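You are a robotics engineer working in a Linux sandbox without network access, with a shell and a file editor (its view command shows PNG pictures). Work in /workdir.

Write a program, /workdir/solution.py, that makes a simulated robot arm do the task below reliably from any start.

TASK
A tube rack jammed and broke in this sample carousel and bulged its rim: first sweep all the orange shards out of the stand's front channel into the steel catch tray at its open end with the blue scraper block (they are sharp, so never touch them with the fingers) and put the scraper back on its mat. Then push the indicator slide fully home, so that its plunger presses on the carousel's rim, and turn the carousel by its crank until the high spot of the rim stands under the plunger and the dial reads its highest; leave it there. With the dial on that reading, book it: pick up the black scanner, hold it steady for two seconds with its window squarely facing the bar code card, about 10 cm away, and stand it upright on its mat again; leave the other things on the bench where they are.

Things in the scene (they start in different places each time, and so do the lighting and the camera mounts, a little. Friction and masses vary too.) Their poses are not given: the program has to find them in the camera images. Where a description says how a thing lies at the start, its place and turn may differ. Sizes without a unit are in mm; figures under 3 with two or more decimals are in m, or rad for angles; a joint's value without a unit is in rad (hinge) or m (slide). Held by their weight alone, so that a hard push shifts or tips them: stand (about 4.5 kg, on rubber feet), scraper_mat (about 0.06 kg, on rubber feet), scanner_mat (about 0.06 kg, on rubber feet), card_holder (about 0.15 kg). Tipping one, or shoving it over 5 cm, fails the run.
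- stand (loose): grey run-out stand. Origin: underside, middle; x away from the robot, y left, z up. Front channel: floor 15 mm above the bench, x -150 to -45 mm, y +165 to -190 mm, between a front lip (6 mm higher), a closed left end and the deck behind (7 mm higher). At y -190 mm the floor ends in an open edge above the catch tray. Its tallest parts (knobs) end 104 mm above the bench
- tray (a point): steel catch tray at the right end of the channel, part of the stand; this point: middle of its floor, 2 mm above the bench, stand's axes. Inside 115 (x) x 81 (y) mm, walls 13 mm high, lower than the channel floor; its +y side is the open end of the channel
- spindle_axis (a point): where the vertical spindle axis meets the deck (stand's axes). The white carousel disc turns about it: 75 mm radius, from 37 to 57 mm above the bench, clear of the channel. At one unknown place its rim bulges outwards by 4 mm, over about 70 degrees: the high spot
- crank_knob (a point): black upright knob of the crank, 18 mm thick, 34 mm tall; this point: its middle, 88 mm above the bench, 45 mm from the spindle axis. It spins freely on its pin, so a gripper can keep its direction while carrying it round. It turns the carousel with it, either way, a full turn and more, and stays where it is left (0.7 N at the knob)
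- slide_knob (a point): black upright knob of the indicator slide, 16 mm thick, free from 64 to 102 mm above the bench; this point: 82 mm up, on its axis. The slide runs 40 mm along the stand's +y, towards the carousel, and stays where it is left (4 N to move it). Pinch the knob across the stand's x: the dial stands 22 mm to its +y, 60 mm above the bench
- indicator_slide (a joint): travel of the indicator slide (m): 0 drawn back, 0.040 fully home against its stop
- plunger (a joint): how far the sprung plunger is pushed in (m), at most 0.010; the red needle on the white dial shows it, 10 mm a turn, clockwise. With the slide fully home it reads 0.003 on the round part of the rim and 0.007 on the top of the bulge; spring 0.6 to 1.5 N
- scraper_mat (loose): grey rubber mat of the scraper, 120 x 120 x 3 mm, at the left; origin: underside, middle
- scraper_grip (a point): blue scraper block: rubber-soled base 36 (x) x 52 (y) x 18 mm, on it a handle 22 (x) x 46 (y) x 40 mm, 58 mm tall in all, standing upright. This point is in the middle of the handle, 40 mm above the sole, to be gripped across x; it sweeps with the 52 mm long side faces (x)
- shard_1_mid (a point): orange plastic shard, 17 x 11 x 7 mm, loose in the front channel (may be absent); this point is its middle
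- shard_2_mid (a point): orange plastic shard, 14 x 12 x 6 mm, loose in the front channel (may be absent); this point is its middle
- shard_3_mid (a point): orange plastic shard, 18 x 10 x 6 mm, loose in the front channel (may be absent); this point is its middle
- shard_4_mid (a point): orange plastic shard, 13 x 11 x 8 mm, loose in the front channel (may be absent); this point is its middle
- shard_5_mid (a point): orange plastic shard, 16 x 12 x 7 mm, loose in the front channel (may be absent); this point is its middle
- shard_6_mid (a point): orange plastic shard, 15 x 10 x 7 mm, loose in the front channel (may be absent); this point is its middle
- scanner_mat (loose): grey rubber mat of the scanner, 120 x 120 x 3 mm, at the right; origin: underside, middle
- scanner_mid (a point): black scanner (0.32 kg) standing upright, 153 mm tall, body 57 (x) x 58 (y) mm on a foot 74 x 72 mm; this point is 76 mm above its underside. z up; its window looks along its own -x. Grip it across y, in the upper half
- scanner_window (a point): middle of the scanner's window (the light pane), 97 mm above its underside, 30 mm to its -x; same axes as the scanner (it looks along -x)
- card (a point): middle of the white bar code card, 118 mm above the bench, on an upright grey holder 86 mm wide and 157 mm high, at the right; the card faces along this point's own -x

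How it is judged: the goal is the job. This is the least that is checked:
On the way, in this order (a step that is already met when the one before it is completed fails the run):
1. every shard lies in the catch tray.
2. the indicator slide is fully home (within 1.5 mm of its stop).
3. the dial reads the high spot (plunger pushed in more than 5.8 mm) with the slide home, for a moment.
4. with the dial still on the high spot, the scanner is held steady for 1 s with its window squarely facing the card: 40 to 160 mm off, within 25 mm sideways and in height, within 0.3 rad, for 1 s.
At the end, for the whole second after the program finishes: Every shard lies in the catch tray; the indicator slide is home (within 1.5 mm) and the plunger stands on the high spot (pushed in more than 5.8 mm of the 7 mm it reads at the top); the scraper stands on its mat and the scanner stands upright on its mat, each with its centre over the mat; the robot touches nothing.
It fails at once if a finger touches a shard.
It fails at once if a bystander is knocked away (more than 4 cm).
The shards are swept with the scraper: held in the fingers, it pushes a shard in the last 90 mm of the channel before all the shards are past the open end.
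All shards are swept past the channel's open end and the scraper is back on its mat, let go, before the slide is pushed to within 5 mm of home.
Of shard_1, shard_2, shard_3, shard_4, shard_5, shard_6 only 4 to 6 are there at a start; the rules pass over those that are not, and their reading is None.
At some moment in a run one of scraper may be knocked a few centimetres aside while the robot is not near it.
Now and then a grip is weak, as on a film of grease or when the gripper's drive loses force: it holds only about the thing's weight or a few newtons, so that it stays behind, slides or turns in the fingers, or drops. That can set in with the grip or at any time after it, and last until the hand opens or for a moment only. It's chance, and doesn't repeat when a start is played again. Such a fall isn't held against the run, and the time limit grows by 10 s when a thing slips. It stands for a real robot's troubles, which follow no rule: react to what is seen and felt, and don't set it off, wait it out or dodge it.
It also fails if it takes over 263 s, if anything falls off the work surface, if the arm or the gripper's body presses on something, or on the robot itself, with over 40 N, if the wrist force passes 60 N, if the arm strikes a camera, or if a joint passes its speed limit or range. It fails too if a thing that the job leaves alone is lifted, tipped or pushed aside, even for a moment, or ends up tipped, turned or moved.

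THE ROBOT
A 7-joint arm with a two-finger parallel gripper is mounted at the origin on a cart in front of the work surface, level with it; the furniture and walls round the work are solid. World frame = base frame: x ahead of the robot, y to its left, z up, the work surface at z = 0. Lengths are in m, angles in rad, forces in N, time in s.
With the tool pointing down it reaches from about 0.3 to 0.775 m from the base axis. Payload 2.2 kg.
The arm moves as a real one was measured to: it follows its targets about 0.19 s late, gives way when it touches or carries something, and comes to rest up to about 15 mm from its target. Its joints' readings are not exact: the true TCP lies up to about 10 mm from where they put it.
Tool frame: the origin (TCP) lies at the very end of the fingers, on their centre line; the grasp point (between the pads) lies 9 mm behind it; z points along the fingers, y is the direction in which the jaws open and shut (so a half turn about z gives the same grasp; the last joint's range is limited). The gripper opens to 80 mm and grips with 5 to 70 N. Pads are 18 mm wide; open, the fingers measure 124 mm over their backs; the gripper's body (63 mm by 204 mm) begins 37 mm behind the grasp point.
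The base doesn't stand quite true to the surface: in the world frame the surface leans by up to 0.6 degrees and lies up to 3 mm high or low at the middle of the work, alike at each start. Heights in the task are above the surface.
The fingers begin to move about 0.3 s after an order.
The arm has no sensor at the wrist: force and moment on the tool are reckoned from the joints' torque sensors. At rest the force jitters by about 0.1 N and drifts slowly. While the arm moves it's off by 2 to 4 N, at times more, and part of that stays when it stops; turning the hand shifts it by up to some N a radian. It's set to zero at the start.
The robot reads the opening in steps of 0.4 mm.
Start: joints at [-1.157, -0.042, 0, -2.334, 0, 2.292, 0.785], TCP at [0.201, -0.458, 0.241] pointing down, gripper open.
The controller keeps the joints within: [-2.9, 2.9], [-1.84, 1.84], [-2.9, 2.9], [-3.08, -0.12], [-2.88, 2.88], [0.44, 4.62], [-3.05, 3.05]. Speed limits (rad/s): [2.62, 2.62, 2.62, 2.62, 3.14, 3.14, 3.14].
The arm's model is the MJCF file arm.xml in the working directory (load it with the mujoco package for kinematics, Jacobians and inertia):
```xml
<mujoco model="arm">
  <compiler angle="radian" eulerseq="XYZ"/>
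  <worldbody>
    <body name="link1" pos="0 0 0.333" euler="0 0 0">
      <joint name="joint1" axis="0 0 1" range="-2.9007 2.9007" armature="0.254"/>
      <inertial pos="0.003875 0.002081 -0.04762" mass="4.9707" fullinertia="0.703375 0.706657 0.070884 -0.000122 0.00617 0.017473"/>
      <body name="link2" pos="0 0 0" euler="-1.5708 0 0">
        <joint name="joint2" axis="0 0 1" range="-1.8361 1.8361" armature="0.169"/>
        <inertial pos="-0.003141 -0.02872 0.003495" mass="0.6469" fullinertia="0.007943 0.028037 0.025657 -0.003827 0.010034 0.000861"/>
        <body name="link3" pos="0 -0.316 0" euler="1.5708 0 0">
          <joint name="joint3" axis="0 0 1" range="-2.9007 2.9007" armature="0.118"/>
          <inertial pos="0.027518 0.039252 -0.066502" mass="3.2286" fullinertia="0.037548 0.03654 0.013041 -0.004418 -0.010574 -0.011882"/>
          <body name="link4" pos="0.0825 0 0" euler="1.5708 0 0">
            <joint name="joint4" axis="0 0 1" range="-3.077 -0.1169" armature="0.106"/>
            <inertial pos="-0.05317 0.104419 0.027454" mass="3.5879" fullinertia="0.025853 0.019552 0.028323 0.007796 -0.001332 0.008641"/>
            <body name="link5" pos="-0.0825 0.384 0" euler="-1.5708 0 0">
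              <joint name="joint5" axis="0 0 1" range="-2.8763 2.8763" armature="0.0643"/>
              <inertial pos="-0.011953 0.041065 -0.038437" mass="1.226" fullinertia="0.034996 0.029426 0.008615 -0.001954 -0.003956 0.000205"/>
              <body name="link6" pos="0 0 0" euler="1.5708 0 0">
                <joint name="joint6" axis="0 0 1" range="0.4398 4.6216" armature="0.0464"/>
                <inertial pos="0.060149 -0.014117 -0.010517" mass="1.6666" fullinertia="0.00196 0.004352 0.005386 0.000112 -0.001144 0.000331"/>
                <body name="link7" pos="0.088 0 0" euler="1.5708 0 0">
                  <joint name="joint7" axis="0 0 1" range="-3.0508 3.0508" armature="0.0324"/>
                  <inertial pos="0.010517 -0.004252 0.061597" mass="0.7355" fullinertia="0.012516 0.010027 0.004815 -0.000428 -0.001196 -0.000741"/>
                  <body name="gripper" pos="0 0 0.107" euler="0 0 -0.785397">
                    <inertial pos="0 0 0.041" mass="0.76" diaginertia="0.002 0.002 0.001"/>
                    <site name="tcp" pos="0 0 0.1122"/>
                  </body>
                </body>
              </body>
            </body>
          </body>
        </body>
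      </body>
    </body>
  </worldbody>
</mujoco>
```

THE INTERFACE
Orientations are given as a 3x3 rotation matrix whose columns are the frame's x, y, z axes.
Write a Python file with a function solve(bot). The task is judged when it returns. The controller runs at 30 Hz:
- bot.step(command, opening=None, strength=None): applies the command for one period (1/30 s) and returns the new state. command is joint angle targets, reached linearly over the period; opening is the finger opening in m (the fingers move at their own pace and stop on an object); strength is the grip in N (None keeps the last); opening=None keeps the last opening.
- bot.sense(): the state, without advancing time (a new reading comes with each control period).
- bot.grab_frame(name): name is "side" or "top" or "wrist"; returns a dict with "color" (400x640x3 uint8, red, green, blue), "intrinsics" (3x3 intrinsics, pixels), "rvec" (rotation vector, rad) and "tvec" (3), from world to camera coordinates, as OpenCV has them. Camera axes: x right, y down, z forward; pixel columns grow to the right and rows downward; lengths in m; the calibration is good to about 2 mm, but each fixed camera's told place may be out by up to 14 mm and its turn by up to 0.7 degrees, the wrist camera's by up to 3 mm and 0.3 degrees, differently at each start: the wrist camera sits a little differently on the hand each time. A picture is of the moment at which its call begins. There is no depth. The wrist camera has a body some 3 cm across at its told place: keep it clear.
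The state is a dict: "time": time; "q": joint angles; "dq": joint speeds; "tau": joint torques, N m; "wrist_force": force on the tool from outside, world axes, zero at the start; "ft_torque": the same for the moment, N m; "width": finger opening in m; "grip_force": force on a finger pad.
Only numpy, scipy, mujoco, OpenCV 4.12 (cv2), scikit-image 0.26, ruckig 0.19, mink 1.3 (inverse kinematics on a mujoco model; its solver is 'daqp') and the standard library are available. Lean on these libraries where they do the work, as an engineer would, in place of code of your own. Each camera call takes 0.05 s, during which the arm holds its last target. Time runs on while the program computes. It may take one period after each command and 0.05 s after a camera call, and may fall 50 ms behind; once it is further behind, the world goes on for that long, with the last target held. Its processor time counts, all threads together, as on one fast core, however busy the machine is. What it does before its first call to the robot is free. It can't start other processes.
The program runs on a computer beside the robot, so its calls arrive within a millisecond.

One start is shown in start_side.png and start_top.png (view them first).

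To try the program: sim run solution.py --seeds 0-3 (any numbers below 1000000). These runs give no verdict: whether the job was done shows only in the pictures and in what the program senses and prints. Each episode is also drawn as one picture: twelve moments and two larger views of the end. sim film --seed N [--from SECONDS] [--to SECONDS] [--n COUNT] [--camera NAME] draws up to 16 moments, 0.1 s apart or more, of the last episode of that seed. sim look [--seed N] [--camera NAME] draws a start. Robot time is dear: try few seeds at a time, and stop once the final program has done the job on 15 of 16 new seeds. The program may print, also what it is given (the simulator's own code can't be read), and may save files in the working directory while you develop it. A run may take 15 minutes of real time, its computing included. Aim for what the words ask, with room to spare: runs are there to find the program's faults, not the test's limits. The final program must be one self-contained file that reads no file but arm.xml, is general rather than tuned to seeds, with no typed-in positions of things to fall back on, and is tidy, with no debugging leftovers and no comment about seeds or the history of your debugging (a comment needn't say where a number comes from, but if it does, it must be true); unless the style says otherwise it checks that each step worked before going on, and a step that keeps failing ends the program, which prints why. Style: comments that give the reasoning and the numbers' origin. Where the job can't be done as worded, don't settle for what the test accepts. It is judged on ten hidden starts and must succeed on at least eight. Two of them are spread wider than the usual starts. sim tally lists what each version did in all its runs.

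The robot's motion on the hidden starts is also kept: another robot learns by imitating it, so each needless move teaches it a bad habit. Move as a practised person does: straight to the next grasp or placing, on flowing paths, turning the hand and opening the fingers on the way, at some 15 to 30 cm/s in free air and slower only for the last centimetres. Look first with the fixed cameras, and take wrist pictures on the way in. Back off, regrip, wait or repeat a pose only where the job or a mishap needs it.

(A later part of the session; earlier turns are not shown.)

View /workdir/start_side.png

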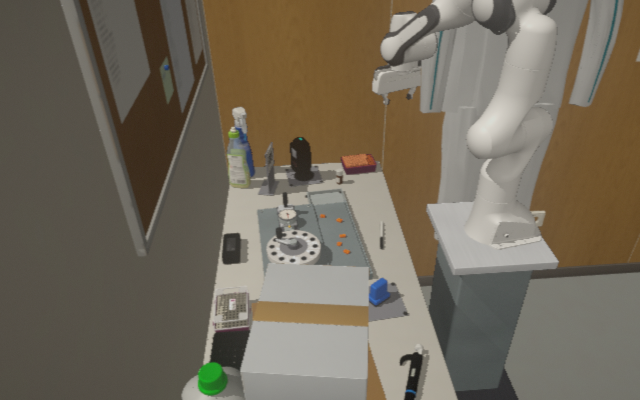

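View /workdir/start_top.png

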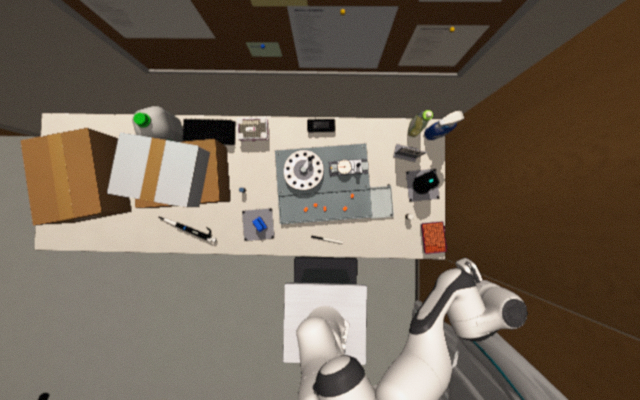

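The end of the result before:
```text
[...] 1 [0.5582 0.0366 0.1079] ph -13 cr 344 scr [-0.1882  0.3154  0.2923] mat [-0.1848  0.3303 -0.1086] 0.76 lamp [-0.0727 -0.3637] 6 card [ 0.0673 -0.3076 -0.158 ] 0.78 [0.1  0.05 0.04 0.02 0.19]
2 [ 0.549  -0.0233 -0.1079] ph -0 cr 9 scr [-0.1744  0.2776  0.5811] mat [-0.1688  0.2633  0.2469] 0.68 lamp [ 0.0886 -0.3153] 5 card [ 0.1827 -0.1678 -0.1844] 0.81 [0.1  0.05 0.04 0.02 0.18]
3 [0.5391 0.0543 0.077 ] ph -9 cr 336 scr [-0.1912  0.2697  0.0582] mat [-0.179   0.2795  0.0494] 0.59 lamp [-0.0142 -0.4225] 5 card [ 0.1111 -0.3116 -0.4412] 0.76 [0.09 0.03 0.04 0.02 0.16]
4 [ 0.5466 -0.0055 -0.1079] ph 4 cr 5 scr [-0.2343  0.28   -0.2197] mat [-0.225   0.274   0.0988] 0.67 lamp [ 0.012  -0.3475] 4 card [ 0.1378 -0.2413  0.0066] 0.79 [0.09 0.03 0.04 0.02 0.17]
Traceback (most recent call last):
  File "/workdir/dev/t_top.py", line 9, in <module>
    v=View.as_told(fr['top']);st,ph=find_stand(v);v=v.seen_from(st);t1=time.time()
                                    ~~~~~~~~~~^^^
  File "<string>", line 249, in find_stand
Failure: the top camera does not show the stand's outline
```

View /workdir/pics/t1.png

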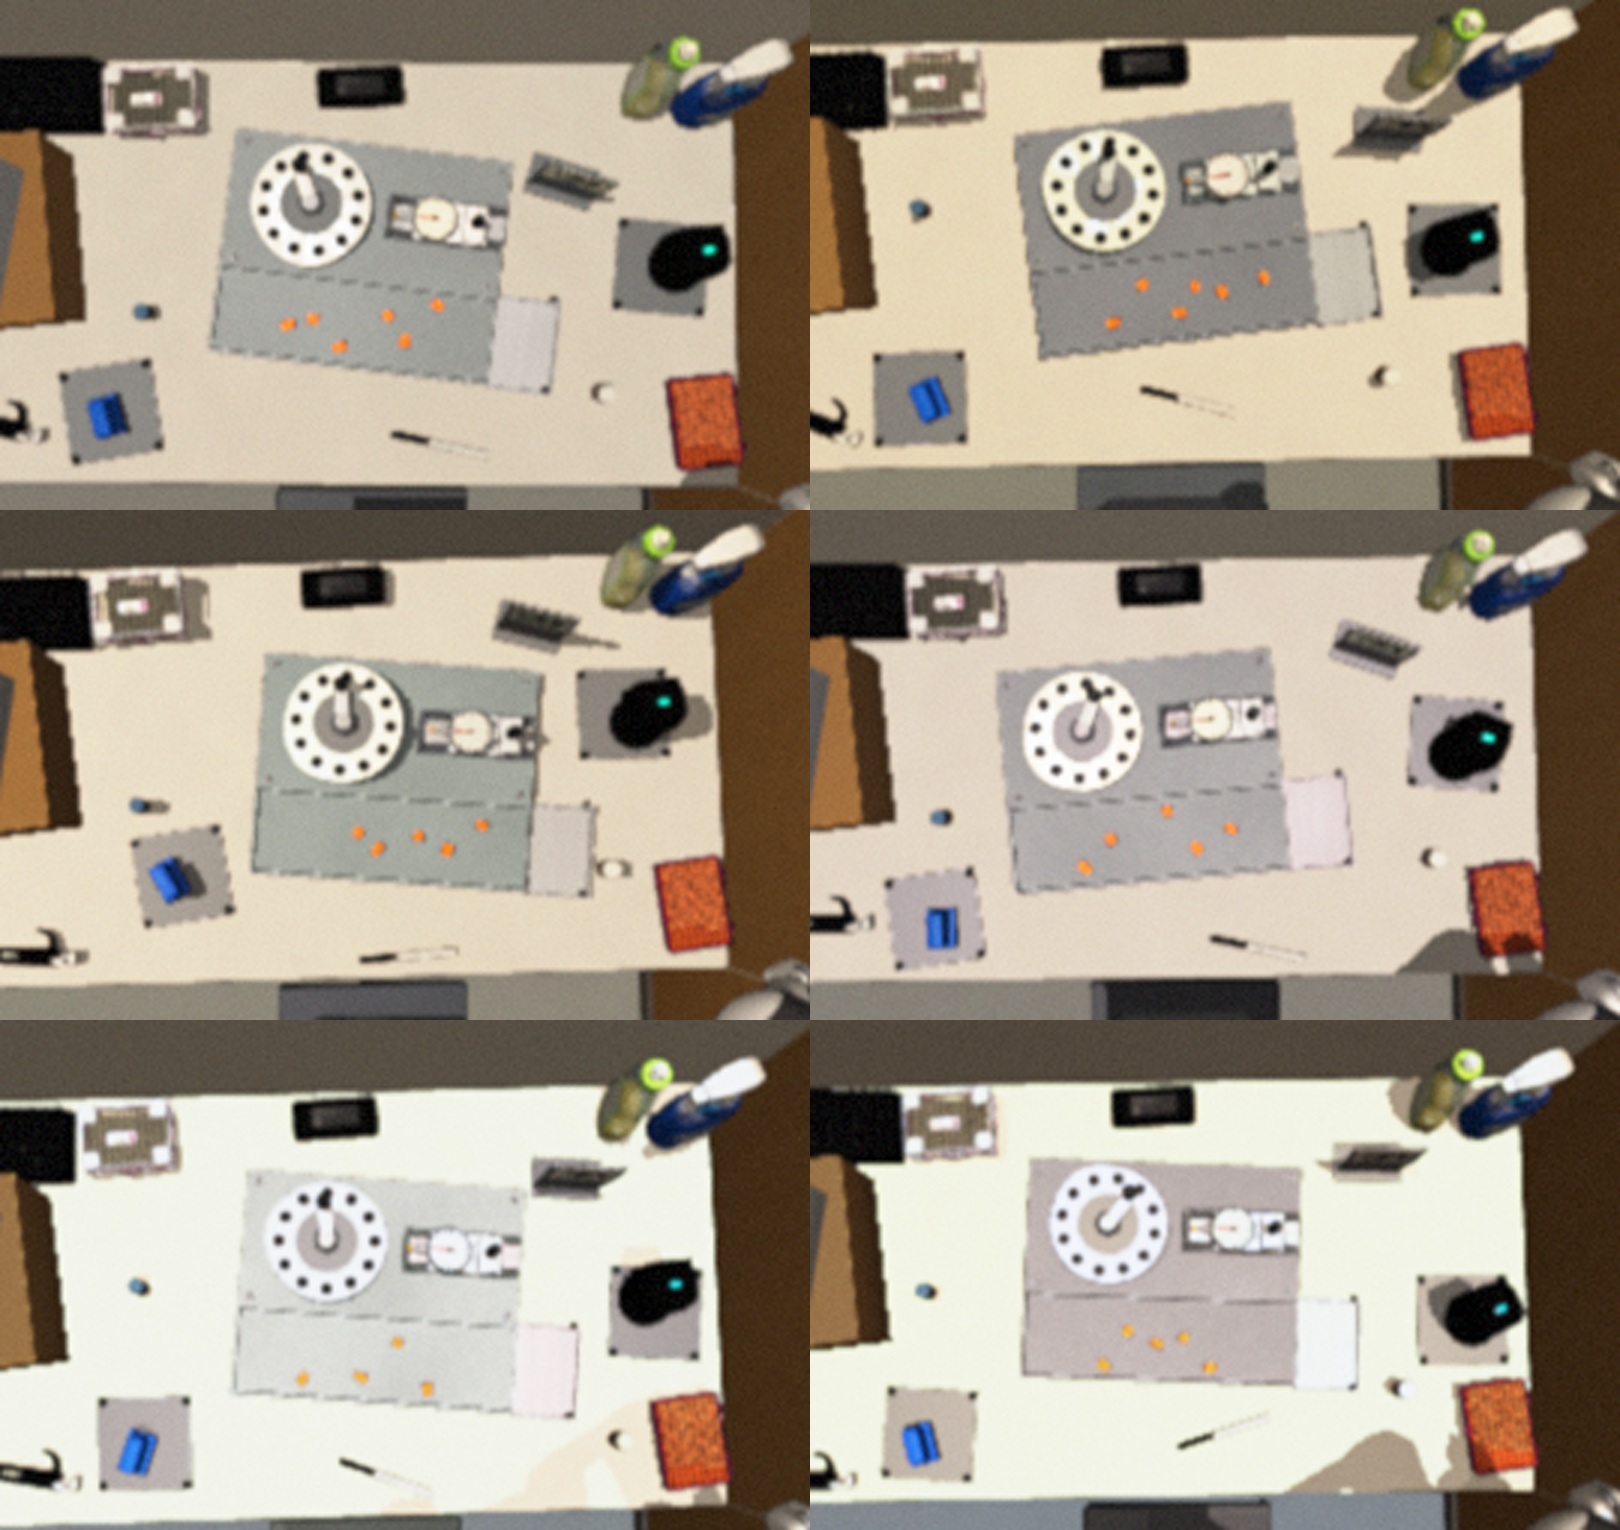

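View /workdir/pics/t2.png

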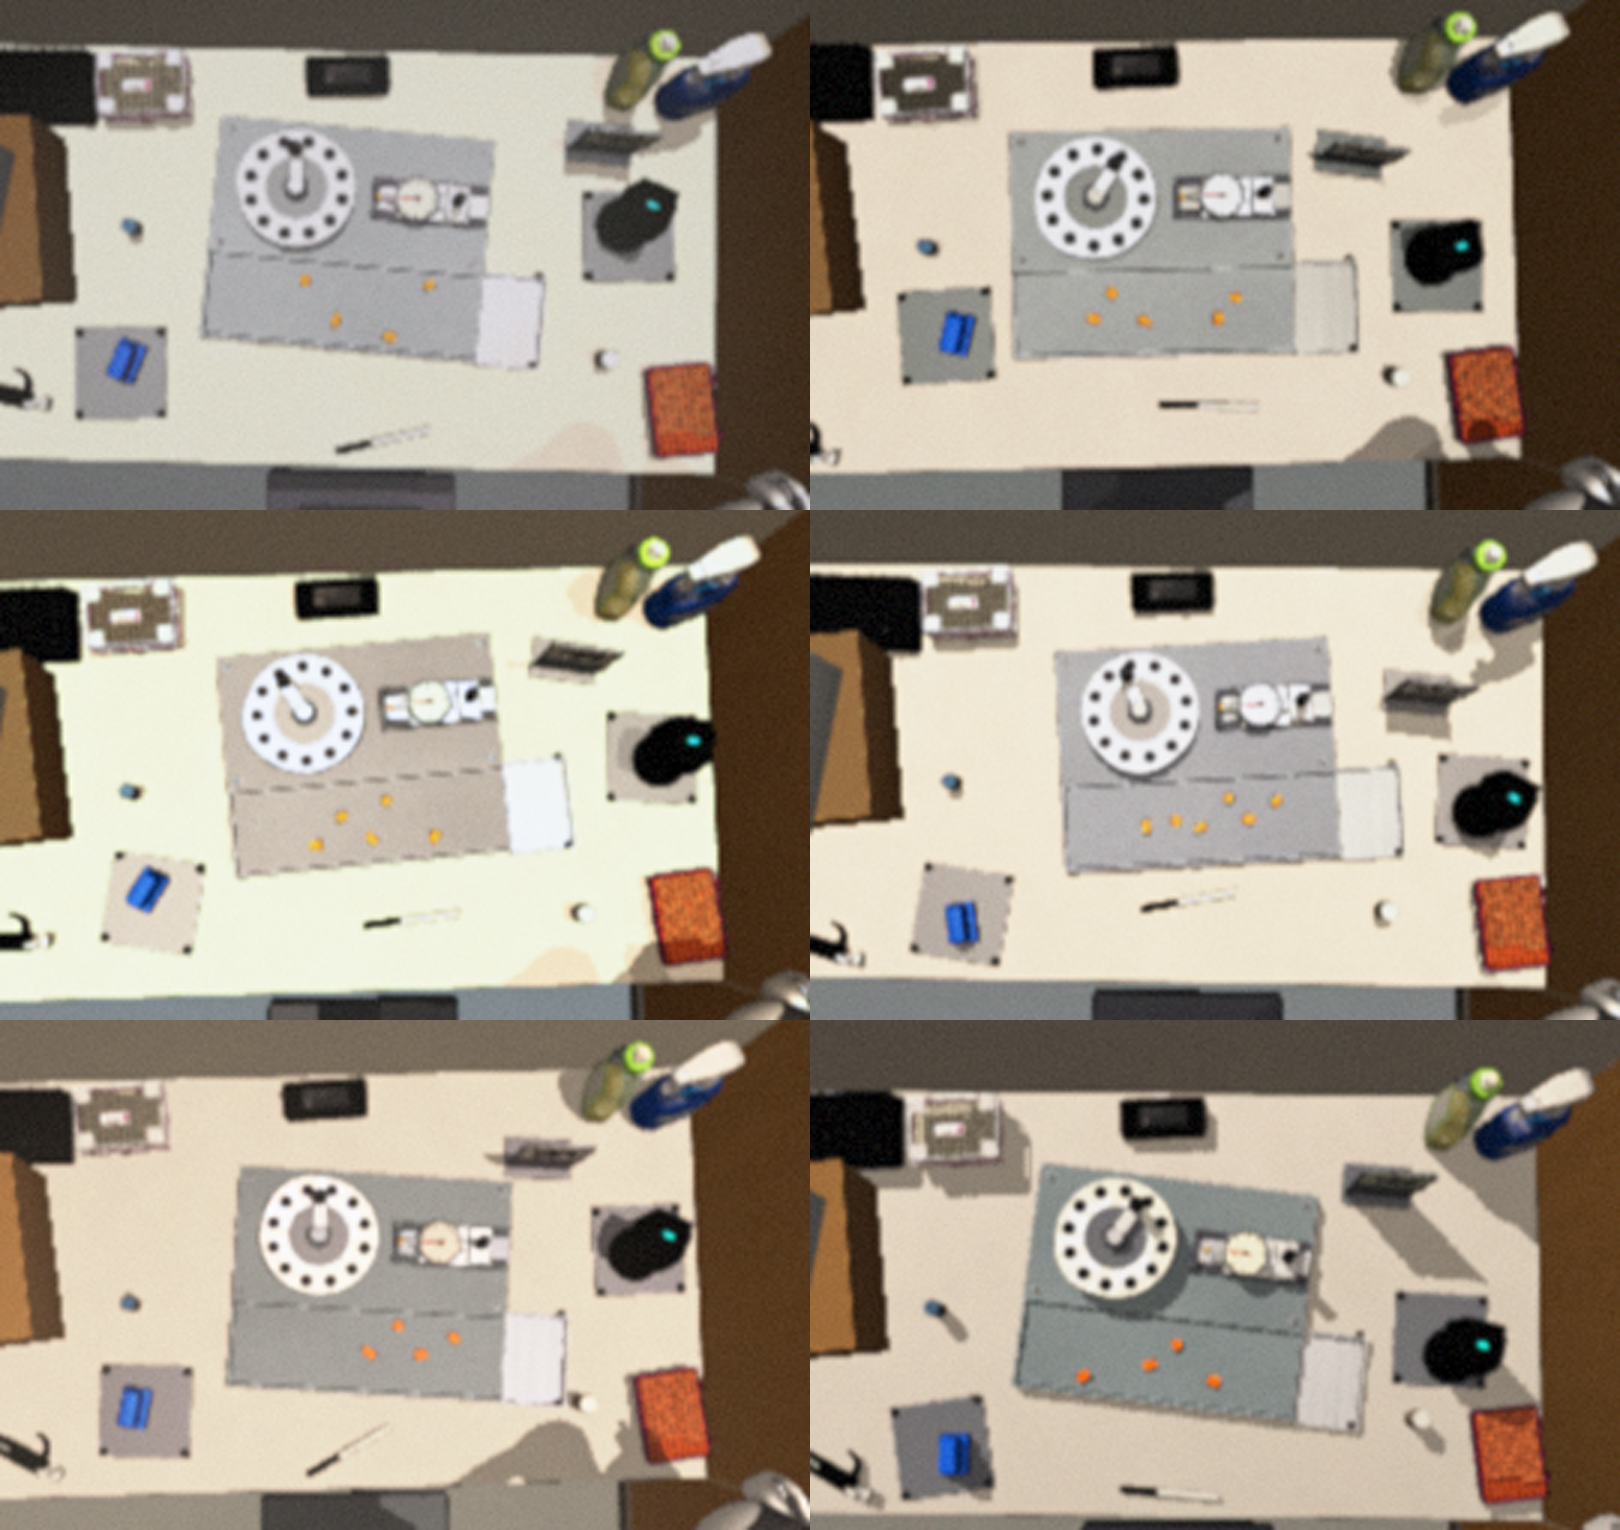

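```bash
cd /workdir; python - <<'E'
p='src/b_view.py';s=open(p).read()
s=s.replace('''    plan = view.sample(view.log_grey(0.6), at_height(grid, DISC_Z))
''','''    plan = view.sample(view.log_grey(0.6), at_height(grid, DISC_Z))
    # Only marks under 26 mm across count, and none more than another, so big black things don't.
    dots = cv2.morphologyEx(plan, cv2.MORPH_BLACKHAT, np.ones((13, 13), np.uint8)).clip(0, 0.6)
''').replace("response = -(cv2.filter2D(plan, -1, wave.real) + 1j * cv2.filter2D(plan, -1, wave.imag))","response = cv2.filter2D(dots, -1, wave.real) + 1j * cv2.filter2D(dots, -1, wave.imag)")
open(p,'w').write(s)
E
sed 's/    if abs(response\[peak\]) < 0.1:/    a=abs(response);print(a.max(),cv2.circle(a.copy(),peak[::-1],30,0,-1).max())\n&/' src/b_view.py > /tmp/b.py; sed 's#src/b_view.py#/tmp/b.py#' dev/t_top.py > dev/t_tmp.py; python dev/t_tmp.py
```

```text
0.15689225 0.06420458
0 [ 0.5712  0.035  -0.1292] ph 17 cr 23 scr [-0.2556  0.2886  0.3799] mat [-0.2496  0.2862  0.2963] 0.74 lamp [ 0.038 -0.412] 6 card [ 0.1058 -0.2529 -0.2173] 0.75 [0.13 0.05 0.04 0.02 0.17]
0.16464108 0.06278784
1 [0.5582 0.0366 0.1079] ph -13 cr 344 scr [-0.1882  0.3154  0.2923] mat [-0.1848  0.3303 -0.1086] 0.76 lamp [-0.0727 -0.3637] 6 card [ 0.0673 -0.3076 -0.158 ] 0.78 [0.09 0.04 0.04 0.02 0.18]
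0.15456583 0.05865906
2 [ 0.549  -0.0233 -0.1079] ph 0 cr 9 scr [-0.1744  0.2776  0.5811] mat [-0.1688  0.2633  0.2469] 0.68 lamp [ 0.0886 -0.3153] 5 card [ 0.1827 -0.1678 -0.1844] 0.81 [0.1  0.05 0.04 0.02 0.18]
0.14743365 0.043501604
3 [0.5391 0.0543 0.077 ] ph -9 cr 336 scr [-0.1912  0.2697  0.0582] mat [-0.179   0.2795  0.0494] 0.59 lamp [-0.0142 -0.4225] 5 card [ 0.1111 -0.3116 -0.4412] 0.76 [0.09 0.03 0.04 0.02 0.18]
0.15592317 0.05313399
4 [ 0.5466 -0.0055 -0.1079] ph 4 cr 5 scr [-0.2343  0.28   -0.2197] mat [-0.225   0.274   0.0988] 0.67 lamp [ 0.012  -0.3475] 4 card [ 0.1378 -0.2413  0.0066] 0.79 [0.1  0.04 0.04 0.02 0.18]
0.13809337 0.07105889
5 [ 0.5627  0.0321 -0.0628] ph -9 cr 322 scr [-0.2456  0.2932  0.3142] mat [-0.2331  0.285  -0.0198] 0.65 lamp [-0.0509 -0.4114] 5 card [ 0.1318 -0.276  -0.0263] 0.76 [0.09 0.05 0.04 0.02 0.17]
0.14101252 0.043882534
6 [ 0.5668  0.0288 -0.0687] ph -9 cr 7 scr [-0.1944  0.2623 -0.2478] mat [-0.2128  0.271   0.1037] 0.70 lamp [ 0.0535 -0.3695] 4 card [ 0.1329 -0.3284 -0.0395] 0.74 [0.1  0.03 0.04 0.05 0.18]
0.16101372 0.05657022
7 [0.5608 0.0215 0.0071] ph -3 cr 326 scr [-0.1213  0.2414 -0.25  ] mat [-0.124   0.2562  0.0494] 0.75 lamp [-0.0303 -0.3681] 5 card [ 0.0856 -0.2647 -0.1844] 0.80 [0.1  0.03 0.03 0.02 0.14]
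0.14304034 0.048156764
8 [0.5757 0.0042 0.0628] ph -3 cr 30 scr [-0.159   0.2842 -0.5431] mat [-0.177   0.2807 -0.2469] 0.48 lamp [-0.0427 -0.3973] 5 card [ 0.0751 -0.2831 -0.2568] 0.76 [0.11 0.05 0.05 0.02 0.18]
0.14298154 0.053248998
9 [0.579  0.0113 0.0581] ph 9 cr 16 scr [-0.2125  0.3064  0.0314] mat [-0.2011  0.3084 -0.2123] 0.65 lamp [-0.0928 -0.3767] 6 card [ 0.044  -0.3011 -0.1449] 0.77 [0.09 0.03 0.04 0.02 0.17]
0.14335944 0.040984523
10 [ 0.5377 -0.006  -0.0924] ph 18 cr 2 scr [-0.1908  0.2848 -0.0261] mat [-0.195   0.2732  0.0395] 0.69 lamp [ 0.0608 -0.3596] 4 card [ 0.156  -0.2222 -0.0461] 0.73 [0.08 0.03 0.04 0.02 0.17]
0.16060604 0.055109613
11 [ 0.5373  0.0277 -0.1268] ph -4 cr 336 scr [-0.2494  0.2324  0.1433] mat [-0.2447  0.2506  0.2815] 0.79 lamp [-0.0276 -0.3768] 4 card [ 0.1529 -0.2582  0.0593] 0.80 [0.1  0.03 0.04 0.02 0.19]
```

View /workdir/pics/t2.png

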